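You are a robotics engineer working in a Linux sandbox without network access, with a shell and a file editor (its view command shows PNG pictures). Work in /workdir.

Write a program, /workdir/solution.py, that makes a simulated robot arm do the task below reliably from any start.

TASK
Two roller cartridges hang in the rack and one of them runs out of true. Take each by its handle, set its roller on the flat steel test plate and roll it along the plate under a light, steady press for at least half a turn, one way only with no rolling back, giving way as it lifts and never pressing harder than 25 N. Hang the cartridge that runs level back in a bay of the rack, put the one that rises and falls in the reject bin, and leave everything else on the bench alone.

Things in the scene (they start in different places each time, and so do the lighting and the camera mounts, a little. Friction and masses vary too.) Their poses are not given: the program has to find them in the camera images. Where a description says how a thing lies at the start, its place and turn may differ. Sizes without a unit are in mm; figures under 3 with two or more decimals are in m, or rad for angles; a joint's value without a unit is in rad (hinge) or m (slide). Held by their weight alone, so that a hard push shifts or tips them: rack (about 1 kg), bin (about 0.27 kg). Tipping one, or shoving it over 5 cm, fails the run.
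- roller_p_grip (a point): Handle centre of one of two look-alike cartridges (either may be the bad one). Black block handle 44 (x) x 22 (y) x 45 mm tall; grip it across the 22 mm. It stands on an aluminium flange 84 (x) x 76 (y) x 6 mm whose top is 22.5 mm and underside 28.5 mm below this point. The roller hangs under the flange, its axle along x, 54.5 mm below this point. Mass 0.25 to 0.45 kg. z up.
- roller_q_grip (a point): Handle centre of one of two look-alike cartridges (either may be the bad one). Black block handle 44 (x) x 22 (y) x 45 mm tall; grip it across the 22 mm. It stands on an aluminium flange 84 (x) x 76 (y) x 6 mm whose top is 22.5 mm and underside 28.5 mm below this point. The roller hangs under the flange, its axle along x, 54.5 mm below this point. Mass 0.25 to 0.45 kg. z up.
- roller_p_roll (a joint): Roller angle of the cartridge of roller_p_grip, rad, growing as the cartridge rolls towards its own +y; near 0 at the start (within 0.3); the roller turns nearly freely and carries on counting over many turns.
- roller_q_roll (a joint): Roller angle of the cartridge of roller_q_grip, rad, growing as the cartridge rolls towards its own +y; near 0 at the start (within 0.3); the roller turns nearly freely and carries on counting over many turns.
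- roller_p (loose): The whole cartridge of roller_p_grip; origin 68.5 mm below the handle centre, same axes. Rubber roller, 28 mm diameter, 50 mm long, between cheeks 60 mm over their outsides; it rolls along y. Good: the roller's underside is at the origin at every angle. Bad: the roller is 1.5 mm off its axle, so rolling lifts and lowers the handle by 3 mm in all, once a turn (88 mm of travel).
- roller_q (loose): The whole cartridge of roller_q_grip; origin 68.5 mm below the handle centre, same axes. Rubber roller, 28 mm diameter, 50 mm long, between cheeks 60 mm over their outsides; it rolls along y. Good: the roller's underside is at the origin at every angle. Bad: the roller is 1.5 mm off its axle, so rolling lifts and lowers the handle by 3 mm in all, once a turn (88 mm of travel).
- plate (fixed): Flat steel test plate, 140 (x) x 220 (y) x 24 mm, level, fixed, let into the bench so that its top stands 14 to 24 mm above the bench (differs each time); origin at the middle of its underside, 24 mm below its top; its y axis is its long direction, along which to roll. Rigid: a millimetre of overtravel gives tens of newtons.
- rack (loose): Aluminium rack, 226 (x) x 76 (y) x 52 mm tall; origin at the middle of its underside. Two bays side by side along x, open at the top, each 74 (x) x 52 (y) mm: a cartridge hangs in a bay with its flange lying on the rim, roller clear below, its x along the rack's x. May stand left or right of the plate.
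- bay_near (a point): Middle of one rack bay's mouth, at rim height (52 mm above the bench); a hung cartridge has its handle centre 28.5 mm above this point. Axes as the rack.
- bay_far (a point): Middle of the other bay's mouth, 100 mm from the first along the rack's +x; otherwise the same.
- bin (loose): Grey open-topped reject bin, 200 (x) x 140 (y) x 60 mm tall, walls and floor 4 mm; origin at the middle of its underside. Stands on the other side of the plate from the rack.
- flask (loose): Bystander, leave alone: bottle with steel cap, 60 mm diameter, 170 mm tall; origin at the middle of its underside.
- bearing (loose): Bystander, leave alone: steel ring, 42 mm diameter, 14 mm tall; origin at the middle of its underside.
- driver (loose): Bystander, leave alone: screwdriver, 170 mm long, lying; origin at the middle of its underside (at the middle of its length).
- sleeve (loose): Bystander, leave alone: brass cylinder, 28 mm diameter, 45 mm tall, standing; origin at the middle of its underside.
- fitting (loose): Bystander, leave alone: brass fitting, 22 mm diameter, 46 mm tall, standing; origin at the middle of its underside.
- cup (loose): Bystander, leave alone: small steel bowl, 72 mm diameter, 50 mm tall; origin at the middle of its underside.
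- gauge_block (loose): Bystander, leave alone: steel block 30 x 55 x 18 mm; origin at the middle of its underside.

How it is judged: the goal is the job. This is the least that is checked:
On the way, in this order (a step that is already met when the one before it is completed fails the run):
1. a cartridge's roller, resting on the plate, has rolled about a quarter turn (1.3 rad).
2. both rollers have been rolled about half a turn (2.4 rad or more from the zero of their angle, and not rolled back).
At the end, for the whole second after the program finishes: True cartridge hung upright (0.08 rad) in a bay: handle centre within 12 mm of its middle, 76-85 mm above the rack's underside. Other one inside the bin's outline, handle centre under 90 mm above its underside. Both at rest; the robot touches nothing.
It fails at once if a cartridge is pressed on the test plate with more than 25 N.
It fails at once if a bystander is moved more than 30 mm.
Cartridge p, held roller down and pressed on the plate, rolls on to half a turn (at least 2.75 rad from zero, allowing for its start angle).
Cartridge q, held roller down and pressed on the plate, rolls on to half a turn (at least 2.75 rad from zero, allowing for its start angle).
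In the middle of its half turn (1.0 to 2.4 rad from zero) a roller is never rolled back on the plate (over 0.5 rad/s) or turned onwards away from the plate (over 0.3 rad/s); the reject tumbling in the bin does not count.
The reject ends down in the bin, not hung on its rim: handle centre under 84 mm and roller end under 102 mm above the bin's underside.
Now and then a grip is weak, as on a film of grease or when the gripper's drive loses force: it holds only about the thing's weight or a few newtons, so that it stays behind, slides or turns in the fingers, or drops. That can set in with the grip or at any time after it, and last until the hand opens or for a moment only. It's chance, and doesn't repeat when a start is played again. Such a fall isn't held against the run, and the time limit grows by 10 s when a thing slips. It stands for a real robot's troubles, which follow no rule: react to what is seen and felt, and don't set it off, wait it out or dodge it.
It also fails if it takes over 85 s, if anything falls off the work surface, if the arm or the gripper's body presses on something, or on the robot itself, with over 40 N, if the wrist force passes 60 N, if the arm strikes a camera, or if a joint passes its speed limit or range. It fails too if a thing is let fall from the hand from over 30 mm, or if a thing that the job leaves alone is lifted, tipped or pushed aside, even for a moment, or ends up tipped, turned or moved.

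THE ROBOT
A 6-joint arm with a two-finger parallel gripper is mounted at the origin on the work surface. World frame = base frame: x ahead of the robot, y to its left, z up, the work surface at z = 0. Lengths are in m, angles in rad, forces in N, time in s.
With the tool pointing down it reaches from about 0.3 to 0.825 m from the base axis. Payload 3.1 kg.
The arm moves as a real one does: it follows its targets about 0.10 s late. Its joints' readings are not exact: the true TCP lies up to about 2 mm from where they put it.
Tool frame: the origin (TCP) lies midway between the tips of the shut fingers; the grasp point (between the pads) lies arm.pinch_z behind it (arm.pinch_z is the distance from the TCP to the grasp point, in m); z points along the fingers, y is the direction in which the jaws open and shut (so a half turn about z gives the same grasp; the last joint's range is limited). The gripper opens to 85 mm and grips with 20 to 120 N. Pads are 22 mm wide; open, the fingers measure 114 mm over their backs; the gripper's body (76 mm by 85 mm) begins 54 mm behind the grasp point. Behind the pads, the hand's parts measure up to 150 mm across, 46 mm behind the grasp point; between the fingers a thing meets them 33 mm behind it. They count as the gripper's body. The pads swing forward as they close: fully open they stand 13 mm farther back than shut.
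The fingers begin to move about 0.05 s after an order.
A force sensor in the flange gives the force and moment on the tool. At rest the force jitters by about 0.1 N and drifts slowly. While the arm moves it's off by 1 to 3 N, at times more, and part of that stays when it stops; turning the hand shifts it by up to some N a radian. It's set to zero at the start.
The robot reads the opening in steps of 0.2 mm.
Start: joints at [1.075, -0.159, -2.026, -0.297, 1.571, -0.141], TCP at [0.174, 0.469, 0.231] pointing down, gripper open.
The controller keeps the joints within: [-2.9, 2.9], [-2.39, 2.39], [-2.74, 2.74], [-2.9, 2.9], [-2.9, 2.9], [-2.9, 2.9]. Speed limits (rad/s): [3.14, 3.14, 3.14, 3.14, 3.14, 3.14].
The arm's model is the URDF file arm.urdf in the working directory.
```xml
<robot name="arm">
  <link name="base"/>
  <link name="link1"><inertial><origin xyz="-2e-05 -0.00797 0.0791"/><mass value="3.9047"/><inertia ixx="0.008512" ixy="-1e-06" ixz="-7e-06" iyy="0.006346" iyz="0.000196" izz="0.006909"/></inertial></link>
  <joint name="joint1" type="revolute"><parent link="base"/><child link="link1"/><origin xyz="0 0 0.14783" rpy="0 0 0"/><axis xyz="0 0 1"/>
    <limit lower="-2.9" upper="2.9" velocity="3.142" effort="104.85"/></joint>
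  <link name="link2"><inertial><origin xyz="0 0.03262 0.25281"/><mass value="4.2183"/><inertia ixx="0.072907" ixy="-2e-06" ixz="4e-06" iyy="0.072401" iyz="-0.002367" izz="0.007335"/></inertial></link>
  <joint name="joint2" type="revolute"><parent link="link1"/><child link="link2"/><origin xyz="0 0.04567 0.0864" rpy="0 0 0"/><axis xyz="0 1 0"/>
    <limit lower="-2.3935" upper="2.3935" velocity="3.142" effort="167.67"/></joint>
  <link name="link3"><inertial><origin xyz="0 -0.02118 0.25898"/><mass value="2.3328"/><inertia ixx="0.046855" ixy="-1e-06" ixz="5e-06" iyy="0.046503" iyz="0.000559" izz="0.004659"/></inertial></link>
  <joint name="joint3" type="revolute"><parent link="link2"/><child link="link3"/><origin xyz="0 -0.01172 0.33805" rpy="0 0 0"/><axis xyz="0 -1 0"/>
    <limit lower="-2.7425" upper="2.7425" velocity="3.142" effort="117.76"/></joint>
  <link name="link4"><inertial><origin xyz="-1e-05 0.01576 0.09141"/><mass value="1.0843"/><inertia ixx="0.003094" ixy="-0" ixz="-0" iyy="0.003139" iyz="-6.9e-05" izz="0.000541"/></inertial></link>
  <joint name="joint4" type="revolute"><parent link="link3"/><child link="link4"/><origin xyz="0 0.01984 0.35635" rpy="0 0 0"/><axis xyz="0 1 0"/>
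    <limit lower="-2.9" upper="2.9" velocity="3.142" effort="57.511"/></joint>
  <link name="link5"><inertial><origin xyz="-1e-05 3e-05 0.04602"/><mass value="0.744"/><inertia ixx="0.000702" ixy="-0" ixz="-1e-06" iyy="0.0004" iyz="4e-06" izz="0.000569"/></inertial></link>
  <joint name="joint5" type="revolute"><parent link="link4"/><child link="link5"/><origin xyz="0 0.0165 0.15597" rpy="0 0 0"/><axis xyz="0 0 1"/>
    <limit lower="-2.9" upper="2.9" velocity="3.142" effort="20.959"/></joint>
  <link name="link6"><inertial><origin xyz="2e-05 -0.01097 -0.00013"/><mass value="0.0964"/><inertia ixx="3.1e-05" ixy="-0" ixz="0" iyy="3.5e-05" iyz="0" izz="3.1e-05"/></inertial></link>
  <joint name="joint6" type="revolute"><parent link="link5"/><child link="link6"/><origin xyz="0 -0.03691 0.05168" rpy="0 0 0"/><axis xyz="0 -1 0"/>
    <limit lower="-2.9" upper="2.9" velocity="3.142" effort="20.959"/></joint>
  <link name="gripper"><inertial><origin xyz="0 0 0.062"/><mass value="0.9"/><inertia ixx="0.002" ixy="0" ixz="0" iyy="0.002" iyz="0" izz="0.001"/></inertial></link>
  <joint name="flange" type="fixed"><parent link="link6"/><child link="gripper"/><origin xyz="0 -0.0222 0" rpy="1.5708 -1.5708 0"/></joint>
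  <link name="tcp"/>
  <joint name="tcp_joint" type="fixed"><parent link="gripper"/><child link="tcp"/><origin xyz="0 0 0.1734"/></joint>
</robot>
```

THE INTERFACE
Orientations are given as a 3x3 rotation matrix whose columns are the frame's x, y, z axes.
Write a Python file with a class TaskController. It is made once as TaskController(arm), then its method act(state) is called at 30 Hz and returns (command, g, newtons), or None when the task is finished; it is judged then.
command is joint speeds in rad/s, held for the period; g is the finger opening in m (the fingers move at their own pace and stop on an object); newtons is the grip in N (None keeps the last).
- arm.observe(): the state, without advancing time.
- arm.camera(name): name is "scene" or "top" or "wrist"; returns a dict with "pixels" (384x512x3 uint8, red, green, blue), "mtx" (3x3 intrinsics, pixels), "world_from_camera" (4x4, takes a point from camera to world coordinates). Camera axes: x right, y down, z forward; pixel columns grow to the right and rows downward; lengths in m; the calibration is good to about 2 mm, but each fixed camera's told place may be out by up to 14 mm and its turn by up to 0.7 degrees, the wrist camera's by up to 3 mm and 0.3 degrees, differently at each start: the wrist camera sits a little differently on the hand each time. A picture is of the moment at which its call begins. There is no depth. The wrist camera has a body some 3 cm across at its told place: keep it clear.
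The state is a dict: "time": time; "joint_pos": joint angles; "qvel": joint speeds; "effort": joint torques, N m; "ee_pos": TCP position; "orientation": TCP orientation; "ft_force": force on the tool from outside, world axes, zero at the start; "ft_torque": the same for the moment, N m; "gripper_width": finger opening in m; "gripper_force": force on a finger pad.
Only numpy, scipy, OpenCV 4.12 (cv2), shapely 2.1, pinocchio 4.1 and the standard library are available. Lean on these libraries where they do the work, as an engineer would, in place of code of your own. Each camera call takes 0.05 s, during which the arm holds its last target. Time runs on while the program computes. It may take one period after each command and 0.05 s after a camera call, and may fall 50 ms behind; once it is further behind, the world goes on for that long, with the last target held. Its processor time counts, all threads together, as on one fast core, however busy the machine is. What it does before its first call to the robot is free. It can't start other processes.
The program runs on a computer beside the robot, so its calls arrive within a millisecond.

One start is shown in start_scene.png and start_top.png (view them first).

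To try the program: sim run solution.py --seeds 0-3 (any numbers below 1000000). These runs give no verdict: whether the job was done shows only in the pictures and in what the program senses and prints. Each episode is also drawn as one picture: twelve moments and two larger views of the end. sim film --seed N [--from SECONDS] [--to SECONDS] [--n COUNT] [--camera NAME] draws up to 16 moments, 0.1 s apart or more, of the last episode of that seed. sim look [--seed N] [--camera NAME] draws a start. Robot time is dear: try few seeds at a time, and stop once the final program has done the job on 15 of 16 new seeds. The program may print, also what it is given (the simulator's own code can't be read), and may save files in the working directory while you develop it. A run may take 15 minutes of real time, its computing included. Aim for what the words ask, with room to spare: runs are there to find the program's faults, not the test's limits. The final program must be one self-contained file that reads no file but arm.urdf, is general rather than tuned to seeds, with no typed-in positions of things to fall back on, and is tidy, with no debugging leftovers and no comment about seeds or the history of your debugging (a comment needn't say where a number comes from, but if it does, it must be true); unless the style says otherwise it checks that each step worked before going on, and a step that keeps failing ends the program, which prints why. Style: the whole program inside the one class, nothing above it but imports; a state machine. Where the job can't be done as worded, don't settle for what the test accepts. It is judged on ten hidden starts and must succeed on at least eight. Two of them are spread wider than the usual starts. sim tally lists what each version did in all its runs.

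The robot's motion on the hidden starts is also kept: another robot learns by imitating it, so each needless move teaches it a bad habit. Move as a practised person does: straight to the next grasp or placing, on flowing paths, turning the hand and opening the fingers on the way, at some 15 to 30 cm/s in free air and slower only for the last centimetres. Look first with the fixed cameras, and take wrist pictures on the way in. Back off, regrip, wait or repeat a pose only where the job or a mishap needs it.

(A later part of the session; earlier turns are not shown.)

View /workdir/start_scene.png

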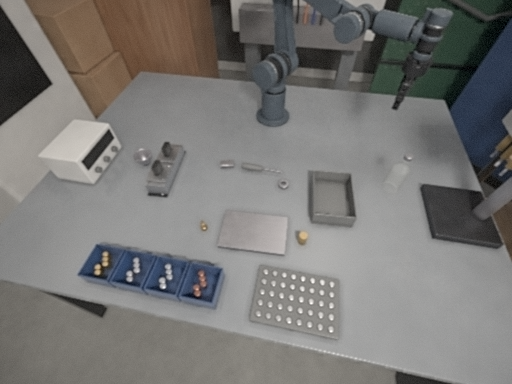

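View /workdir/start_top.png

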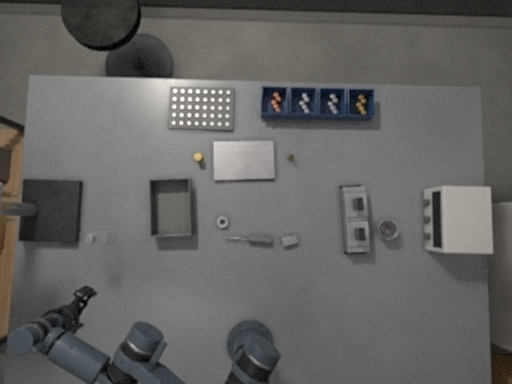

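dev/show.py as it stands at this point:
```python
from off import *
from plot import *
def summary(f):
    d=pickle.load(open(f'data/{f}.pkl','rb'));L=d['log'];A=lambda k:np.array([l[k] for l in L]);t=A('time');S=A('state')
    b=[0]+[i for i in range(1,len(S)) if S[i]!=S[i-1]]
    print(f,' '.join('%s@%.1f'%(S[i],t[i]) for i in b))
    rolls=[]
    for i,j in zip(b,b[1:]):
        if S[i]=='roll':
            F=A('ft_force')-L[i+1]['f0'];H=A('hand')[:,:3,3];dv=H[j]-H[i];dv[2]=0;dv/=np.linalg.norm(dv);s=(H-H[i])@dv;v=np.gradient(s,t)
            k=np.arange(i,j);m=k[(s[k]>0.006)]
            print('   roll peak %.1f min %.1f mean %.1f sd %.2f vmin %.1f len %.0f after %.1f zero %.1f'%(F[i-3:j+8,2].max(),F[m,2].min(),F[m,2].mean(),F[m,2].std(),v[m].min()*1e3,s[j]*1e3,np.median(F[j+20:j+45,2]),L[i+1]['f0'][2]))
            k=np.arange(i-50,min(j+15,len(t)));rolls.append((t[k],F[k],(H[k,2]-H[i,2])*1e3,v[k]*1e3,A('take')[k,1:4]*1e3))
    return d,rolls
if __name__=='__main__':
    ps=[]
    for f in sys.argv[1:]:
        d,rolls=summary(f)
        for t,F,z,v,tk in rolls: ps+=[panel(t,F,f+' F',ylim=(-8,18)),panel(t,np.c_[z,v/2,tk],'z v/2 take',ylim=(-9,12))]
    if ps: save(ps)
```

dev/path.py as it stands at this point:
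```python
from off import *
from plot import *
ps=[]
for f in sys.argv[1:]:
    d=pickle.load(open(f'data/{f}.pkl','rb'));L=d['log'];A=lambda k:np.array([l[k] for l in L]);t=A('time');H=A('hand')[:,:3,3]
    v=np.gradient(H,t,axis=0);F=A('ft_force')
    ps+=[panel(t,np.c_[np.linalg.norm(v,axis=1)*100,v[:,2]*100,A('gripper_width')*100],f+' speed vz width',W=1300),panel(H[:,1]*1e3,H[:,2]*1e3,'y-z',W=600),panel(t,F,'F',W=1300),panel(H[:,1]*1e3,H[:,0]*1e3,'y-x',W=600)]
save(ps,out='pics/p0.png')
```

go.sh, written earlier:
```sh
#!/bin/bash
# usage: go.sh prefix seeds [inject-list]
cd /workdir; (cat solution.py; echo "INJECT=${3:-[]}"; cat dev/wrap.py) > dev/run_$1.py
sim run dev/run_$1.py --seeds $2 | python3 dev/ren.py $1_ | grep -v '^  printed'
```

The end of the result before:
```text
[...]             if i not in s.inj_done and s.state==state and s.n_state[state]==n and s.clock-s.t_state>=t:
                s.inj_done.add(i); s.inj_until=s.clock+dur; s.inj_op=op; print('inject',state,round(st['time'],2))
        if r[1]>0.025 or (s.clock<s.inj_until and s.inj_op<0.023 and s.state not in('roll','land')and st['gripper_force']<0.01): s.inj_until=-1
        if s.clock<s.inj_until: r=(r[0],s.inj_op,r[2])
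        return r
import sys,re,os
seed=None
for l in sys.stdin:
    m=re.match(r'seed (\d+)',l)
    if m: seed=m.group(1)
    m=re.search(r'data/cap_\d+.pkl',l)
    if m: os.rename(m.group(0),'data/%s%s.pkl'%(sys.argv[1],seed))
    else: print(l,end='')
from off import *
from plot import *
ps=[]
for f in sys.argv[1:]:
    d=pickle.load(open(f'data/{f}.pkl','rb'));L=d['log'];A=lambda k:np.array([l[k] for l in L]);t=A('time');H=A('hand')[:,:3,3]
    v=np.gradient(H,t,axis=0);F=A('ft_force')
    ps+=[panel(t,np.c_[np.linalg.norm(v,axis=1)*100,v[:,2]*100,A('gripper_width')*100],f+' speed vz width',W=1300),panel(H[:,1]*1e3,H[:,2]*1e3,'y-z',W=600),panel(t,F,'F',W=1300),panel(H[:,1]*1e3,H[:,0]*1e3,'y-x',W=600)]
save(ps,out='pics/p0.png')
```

```bash
cd /workdir && python3 -c "
from shapely.geometry import LineString, Point
from shapely.ops import nearest_points
l=LineString([(0.4,0.1),(0.4,0.1)]);print(nearest_points(l,Point(0,0)),l.distance(Point(0,0)))"; dev/go.sh g 14-16; cd /workdir; python3 dev/show.py g_14 g_15 g_16; python3 dev/path.py g_14 g_15
```

```text
seed 14: ran (32.48 s, 0.1 s of it while the program computed)
  peaks (forces smoothed over 0.04 s; joint_speed as a share of its limit): {'wrist_N': 11.42, 'joint_speed': 0.25}
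    13.4 s: reject, height range 3.0 mm
    28.2 s: true, height range 0.1 mm
    Done.
seed 15: ran (33.0 s, 0.42 s of it while the program computed)
  peaks (forces smoothed over 0.04 s; joint_speed as a share of its limit): {'wrist_N': 11.38, 'joint_speed': 0.29}
    13.5 s: true, height range 0.1 mm
    27.2 s: reject, height range 3.0 mm
    Done.
seed 16: ran (35.34 s, 0.19 s of it while the program computed)
  peaks (forces smoothed over 0.04 s; joint_speed as a share of its limit): {'wrist_N': 10.79, 'joint_speed': 0.29}
    15.7 s: true, height range 0.1 mm
    30.5 s: reject, height range 3.0 mm
    Done.
seed 14 drawn, picture: /workdir/pics/film_42_14.png
seed 15 drawn, picture: /workdir/pics/film_42_15.png
seed 16 drawn, picture: /workdir/pics/film_42_16.png
3 run
g_14 survey@0.0 reach@0.2 grip@2.5 land@2.9 roll@6.8 discard@13.4 reach@16.4 grip@18.6 land@19.0 roll@21.8 hang@28.2 finish@30.7 end@31.2
   roll peak 13.3 min 7.1 mean 11.2 sd 0.84 vmin 4.3 len 93 after -0.4 zero -2.9
   roll peak 12.0 min 10.2 mean 11.1 sd 0.38 vmin 10.2 len 94 after 0.5 zero -3.8
g_15 survey@0.0 reach@0.6 grip@2.8 land@3.2 roll@7.1 hang@13.5 reach@16.2 grip@17.3 land@17.7 roll@20.7 discard@27.2 finish@30.8 end@31.7
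   roll peak 13.1 min 9.9 mean 11.0 sd 0.47 vmin 14.1 len 94 after -0.1 zero -2.3
   roll peak 12.7 min 10.3 mean 11.1 sd 0.34 vmin 13.7 len 93 after -0.4 zero -2.5
g_16 survey@0.0 reach@0.3 grip@4.7 land@5.1 roll@9.4 hang@15.7 reach@19.5 grip@20.6 land@21.0 roll@24.2 discard@30.5 finish@33.1 end@34.0
   roll peak 12.0 min 9.8 mean 11.1 sd 0.46 vmin 12.5 len 93 after -0.0 zero -3.3
   roll peak 12.6 min 7.5 mean 11.2 sd 0.83 vmin 7.3 len 93 after 0.0 zero -2.7
Traceback (most recent call last):
  File "<string>", line 2, in <module>
    from shapely.geometry import LineString, Point
ImportError: libstdc++.so.6: cannot open shared object file: No such file or directory
```

```bash
cd /workdir && head -20 dev/off.py; python3 -c "
import numpy, cv2
from shapely.geometry import LineString, Point
from shapely.ops import nearest_points
l=LineString([(0.4,0.1),(0.4,0.1)]);print(nearest_points(l,Point(0,0)),l.distance(Point(0,0)))"
```

View /workdir/pics/film_42_16.png

View /workdir/pics/p0.png

View /workdir/pics/p.png

```text
import os;os.environ['OPENBLAS_NUM_THREADS']='1'
import sys,pickle,time,glob,numpy as np,cv2
sys.path.insert(0,'/workdir')
from solution import TaskController as TC
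np.set_printoptions(precision=1,suppress=True,linewidth=170)
class Arm:
    pinch_z=0.0187
    def camera(s,n): return s.shots[n]
    def observe(s): return s.st
def xyy(T): c=TC.coordinates(T);return np.r_[c[:3]*1e3,c[3:]*57.3]
def draw(c,im,v,name,T,k,col):
    P,_=c.visible(v,name,T)
    for p in c.project(v,P@T[:3,:3].T+T[:3,3]): cv2.circle(im,tuple(((p+.5)*k-.5).round().astype(int).tolist()),1,col,-1)
def mont(ims,n,out):
    ims=ims+[ims[0]*0]*(-len(ims)%n);cv2.imwrite(out,np.vstack([np.hstack(ims[i:i+n]) for i in range(0,len(ims),n)]))
(<POINT (0.4 0.1)>, <POINT (0 0)>) 0.4123105625617661
```

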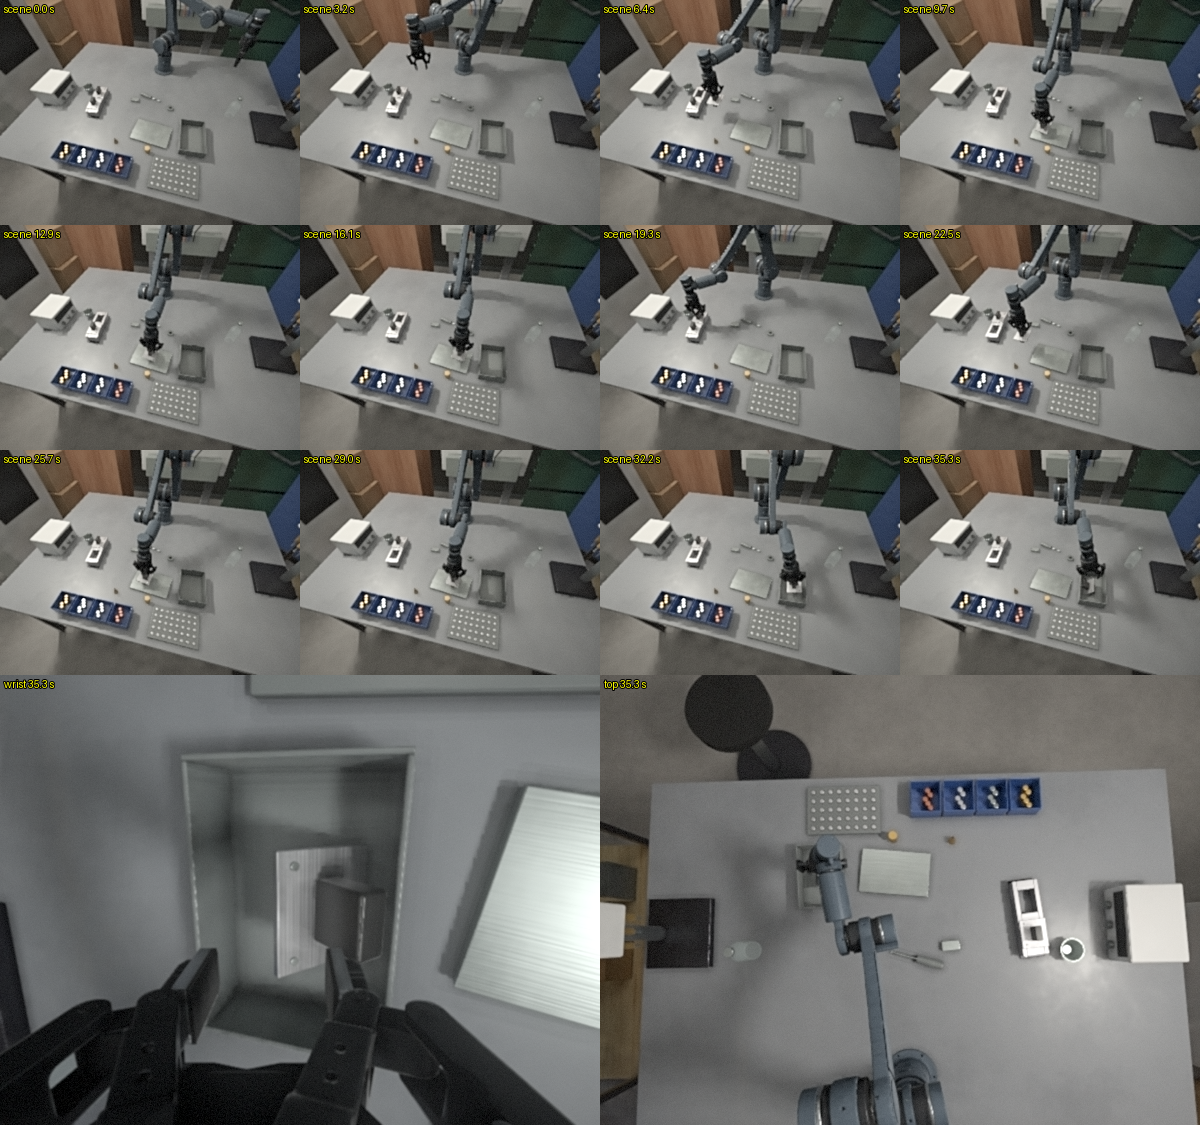

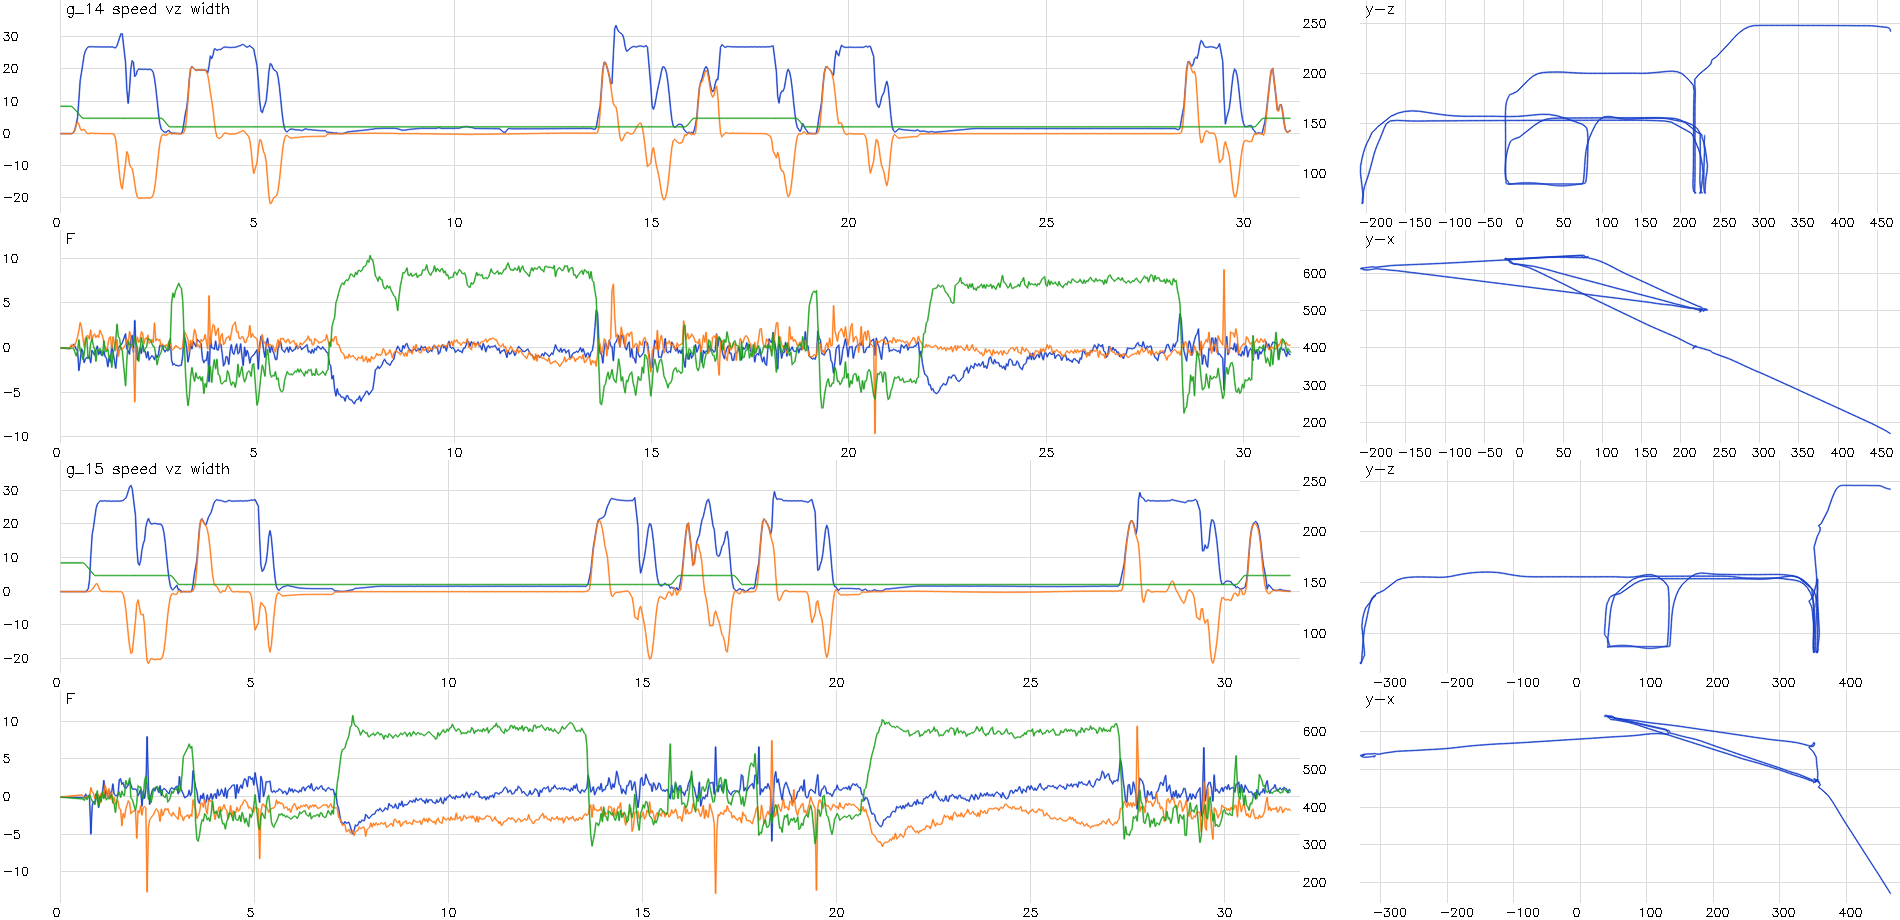

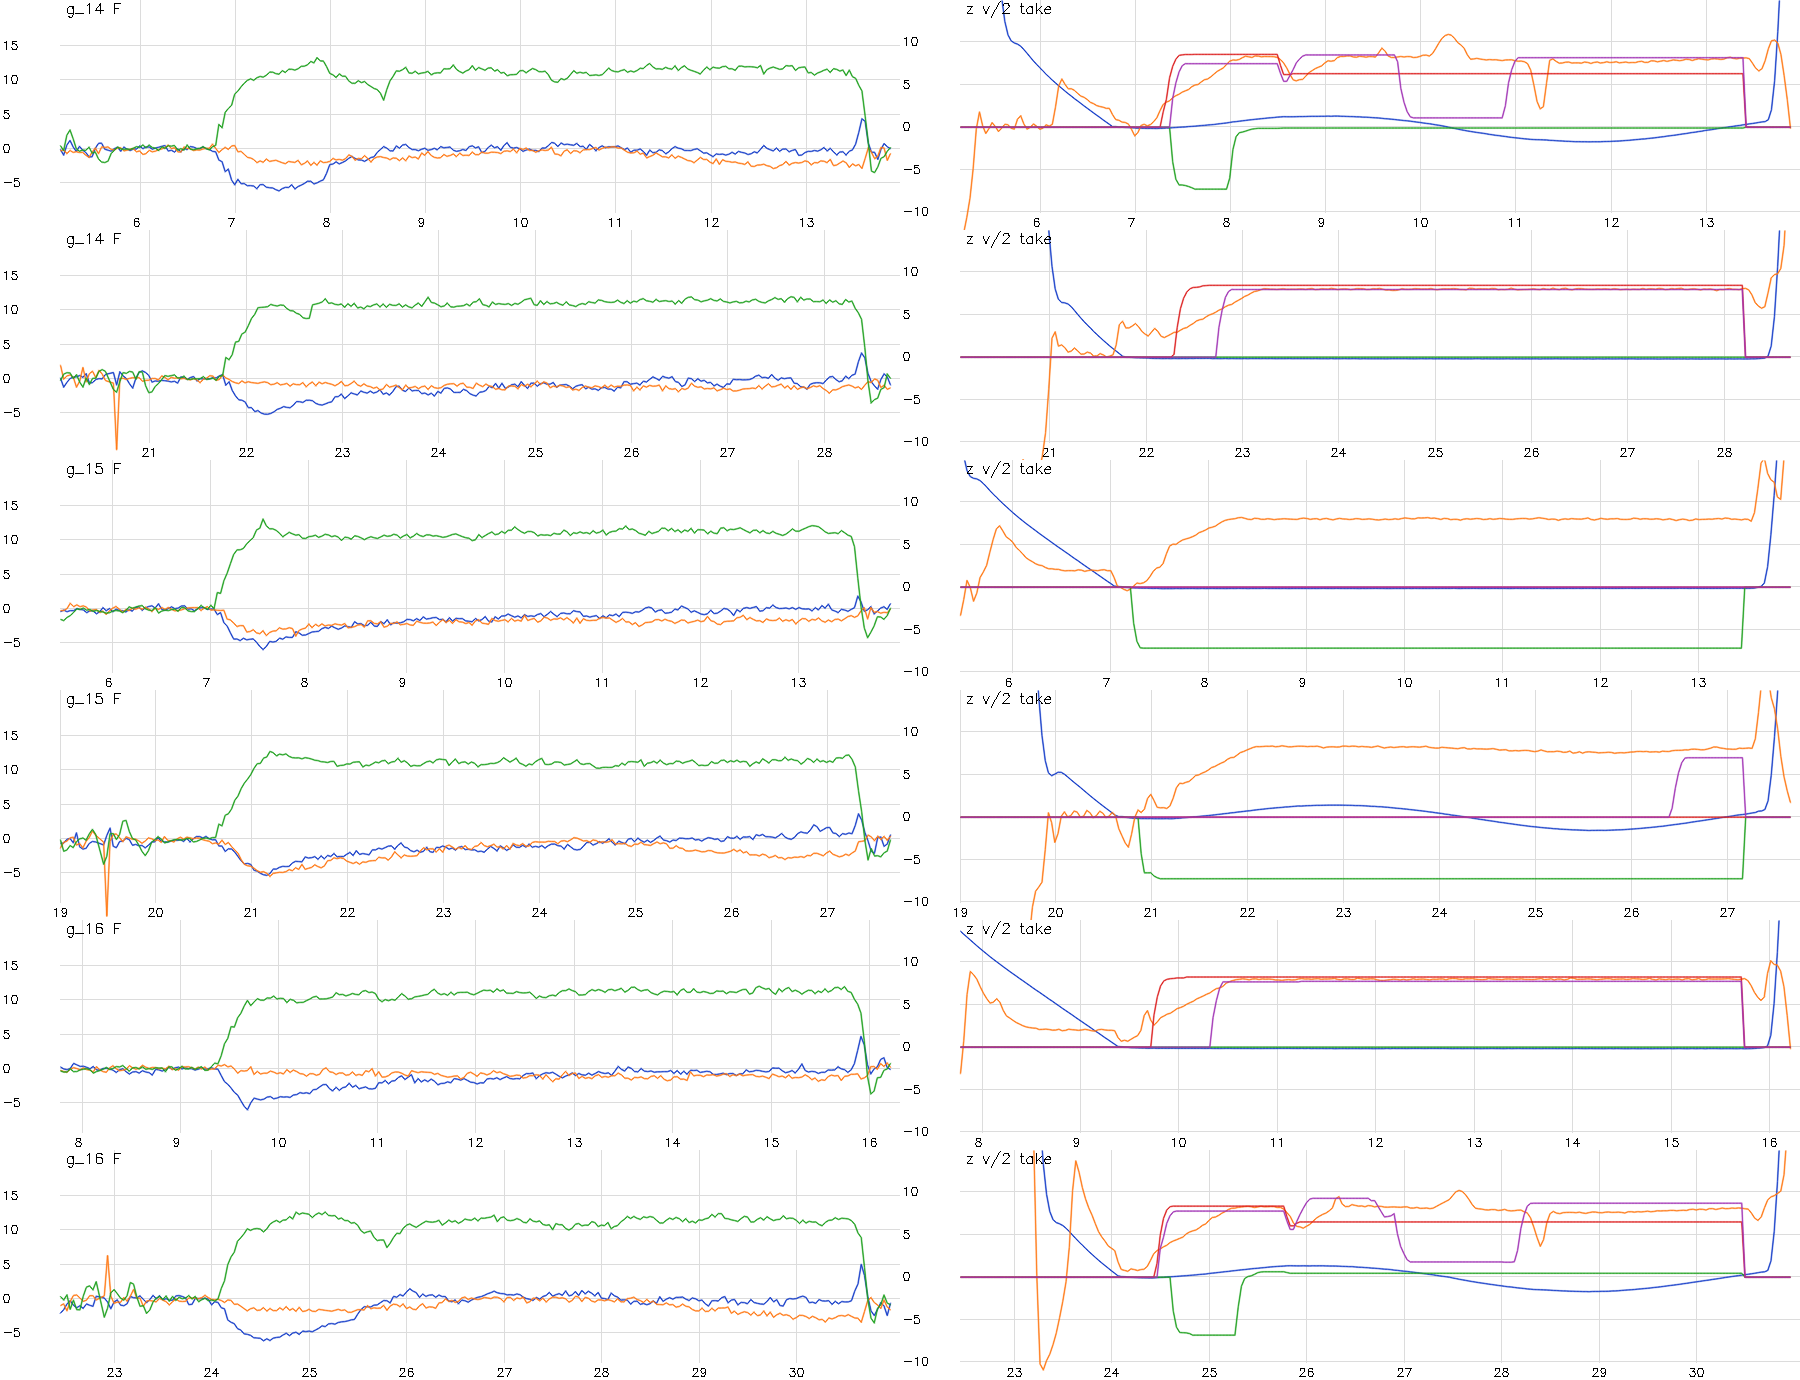

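```bash
cd /workdir && dev/go.sh h 17 "[('land',1,1.2,0.2,0.03)]"; dev/go.sh h 18 "[('discard',1,0.9,0.2,0.03),('hang',1,0.9,0.2,0.03)]"; python3 dev/show.py h_17 h_18
```

```text
seed 17: ran (17.18 s, 0.92 s of it while the program computed)
  peaks (forces smoothed over 0.04 s; joint_speed as a share of its limit): {'wrist_N': 6.4, 'joint_speed': 0.56}
    inject land 4.39
    4.9 s: the cartridge fell
    7.2 s: the cartridge is not where it was expected
    9.2 s: the cartridge is not where it was expected
    10.4 s: the cartridge was not found
    12.7 s: the cartridge is not where it was expected
    Giving up: the cartridge is not where it was expected, 4 times.
seed 17 drawn, picture: /workdir/pics/film_43_17.png
1 run
seed 18: ran (22.36 s, 2.74 s of it while the program computed)
  peaks (forces smoothed over 0.04 s; joint_speed as a share of its limit): {'wrist_N': 10.36, 'joint_speed': 0.4}
    13.4 s: true, height range 0.1 mm
    inject hang 14.32
    14.8 s: the cartridge stayed behind in its bay
    14.9 s: the cartridge is not where it was expected
    16.0 s: the cartridge was not found
    17.7 s: the cartridge was not found
    19.0 s: the cartridge was not found
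    Giving up: the cartridge was not found, 4 times.
seed 18 drawn, picture: /workdir/pics/film_44_18.png
1 run
h_17 survey@0.0 reach@0.3 grip@2.7 land@3.1 dropped@4.8 search@4.9 reach@6.0 search@7.2 reach@8.4 search@9.2 reach@11.6 search@12.7 reach@14.0 end@15.8
h_18 survey@0.0 reach@0.3 grip@2.9 land@3.2 roll@7.0 hang@13.4 dropped@14.7 reach@14.8 search@14.9 end@20.4
   roll peak 13.2 min 10.3 mean 11.3 sd 0.38 vmin 14.2 len 94 after 2.8 zero -3.1
```

View /workdir/pics/film_43_17.png

View /workdir/pics/film_44_18.png

```bash
cd /workdir && cat dev/pics.py dev/fal.py; python3 dev/pics.py h_17; cp pics/r.png pics/r17.png; python3 dev/pics.py h_18
```

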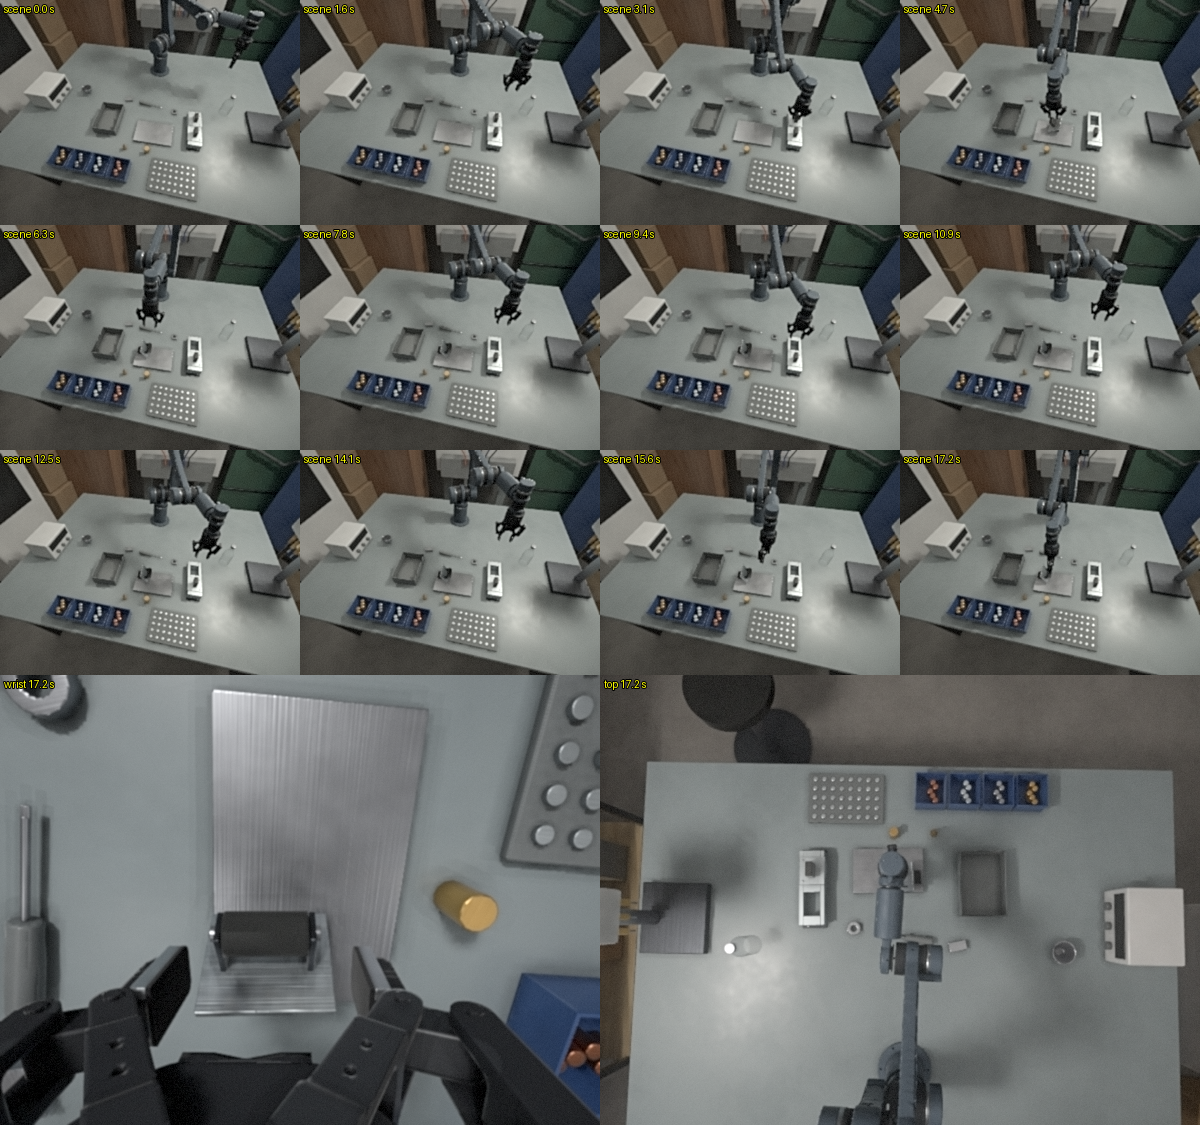

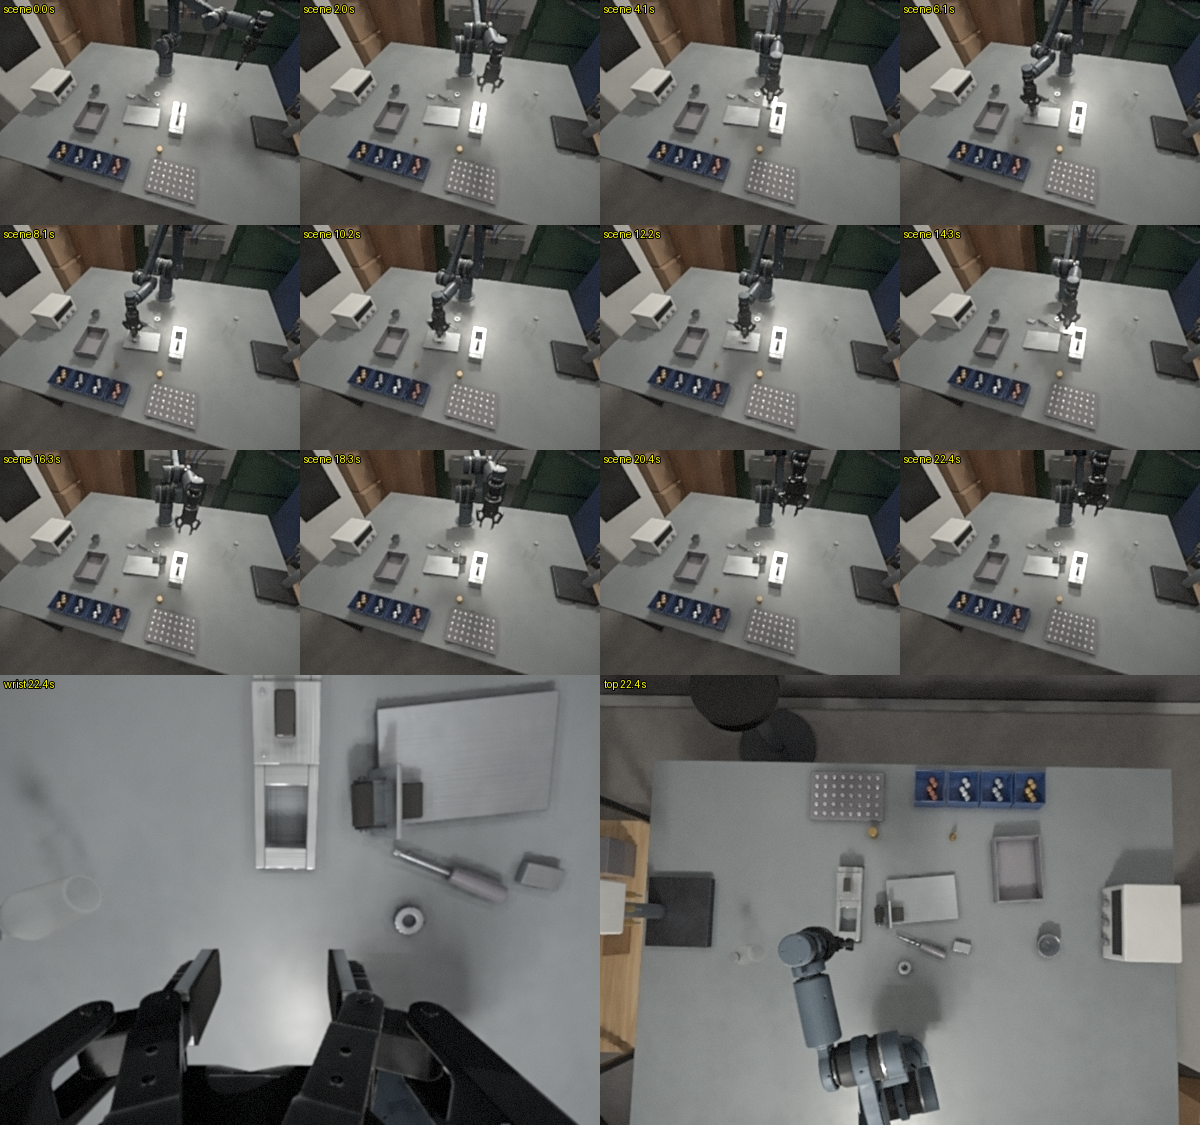

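```text
from off import *
from types import SimpleNamespace as NS
a=Arm();c=TC(a);ims=[];f=sys.argv[1];d=pickle.load(open(f'data/{f}.pkl','rb'))
for k,p in enumerate(d['pics']):
    if p['name']!='wrist': continue
    a.st=p['st'];a.shots={'wrist':p['shot']};c.held=p['held'];v=c.look();im=v.pixels[:,:,::-1].copy();out=''
    fits=p['fits'] if p['state']!='search' else p['fits'][-1:]
    for n,T0,T,sc in fits:
        inh=n=='cartridge' and (p['held'] is not None or p['state']=='grip')
        out+='  %s %s %.2f'%(n[:4],xyy(np.linalg.inv(v.hand)@T)[[0,1,2,4]] if inh else (xyy(T)-xyy(T0))[[0,1,2,3]] if p['state']!='search' else xyy(T),sc)
        draw(c,im,v,n,T,1,(0,0,255) if n=='cartridge' else (0,255,0))
    print(k,p['state'],'%.1f'%p['st']['time'],out);cv2.putText(im,'%d %s %.1f'%(k,p['state'],p['st']['time']),(5,20),0,.6,(0,255,255));ims.append(im[:340])
mont(ims,4,'pics/r.png')
from off import *
from types import SimpleNamespace as NS
ims=[]
for f in sys.argv[1:]:
    d=pickle.load(open(f'data/{f}.pkl','rb'))
    for k,p in enumerate(d['pics']):
        if p['state']!='search': continue
        a=Arm();c=TC(a);a.st=p['st'];a.shots={'wrist':p['shot']}
        c.rack,c.plate,c.bin,c.plate_top=p['rack'],p['plate'],p['bin'],p['plate_top'];c.cartridges=[NS(**k) for k in p['carts']];c.job=c.cartridges[p['job']]
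        t=time.process_time();v=c.look();T,sc=c.find_fallen(v);print(f,k,xyy(T),round(sc,2),'under %.1f'%(c.underside(T)*1e3),round(time.process_time()-t,2))
        im=v.pixels[:,:,::-1].copy();draw(c,im,v,'cartridge',T,1,(0,0,255));cv2.putText(im,'%s %d %.2f'%(f,k,sc),(5,20),0,.6,(0,255,255));ims.append(im[:270])
mont(ims,4,'pics/r.png')
2 reach 1.8   load [14.2 -8.2  0.  -1.1] 0.60  cart [0.5 0.  0.  2.3] 0.65
3 grip 3.1   cart [-1.1 -0.  -1.4  0.1] 0.63  cart [-0.5 -0.  -0.2  1.6] 0.64
4 land 4.8   cart [-0.5 -0.  -0.2  1.6] 0.14  cart [-0.7 -0.   0.3 -4.4] 0.17  cart [ -4.   -0.   -3.9 -10.6] 0.24  plat [-4.5 -3.   0.   0.6] 0.77
5 search 6.0   cart [496.1 302.7  80.5   1.1  -0.    0. ] 0.66
6 reach 7.2   cart [  0.5 -11.5   0.    0.6] 0.29
7 search 8.4   cart [507.1 279.7  80.5   2.3  -0.    0. ] 0.47
8 reach 9.2   cart [11.  -3.5  0.   0. ] 0.39
9 search 10.4   cart [ 567.8   80.9   86.6 -172.     3.4   56.8] 0.36
10 search 11.6   cart [513.1 291.7  80.5   1.7  -0.    0. ] 0.47
11 reach 12.7   cart [  5.5 -13.    0.    0. ] 0.39
12 search 14.0   cart [ 593.2   25.2   68.5 -170.5    3.5   54.7] 0.37
13 reach 15.8   cart [-7.5 -2.5  0.  -4.4] 0.33
2 reach 1.9   load [-6.  -7.5  0.  -1.1] 0.63  cart [1.  0.  0.  1.1] 0.60
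3 grip 3.2   cart [-1.4  0.8 -0.8  0.1] 0.55  cart [0.  0.7 1.5 2.6] 0.56
4 land 4.8   cart [0.  0.7 1.5 2.6] 0.52  cart [0.  0.7 0.2 2.1] 0.55  cart [-2.2  0.7 -3.  -3.8] 0.57  plat [-2.2 -3.8  0.   0. ] 0.67
5 hang 14.5   cart [0.  0.8 1.5 2.6] 0.07  cart [-1.2  0.8  2.7  6.1] 0.15  cart [  1.8   0.7 -26.7   3.4] 0.43
6 reach 14.9   cart [-5.5  1.5  0.   1.1] 0.30
7 search 16.0   cart [ 451.7   86.2   65.8 -175.3    0.5   20.7] 0.34
8 search 17.7   cart [469.   39.   74.2 -15.7  53.6 -24.9] 0.33
9 search 19.0   cart [ 442.1   39.7   19.4 -179.9  -13.1  129.2] 0.31
10 search 20.4   cart [470.   40.2  83.2  -5.9  50.7 -15.6] 0.33
```

View /workdir/pics/r17.png

View /workdir/pics/r.png

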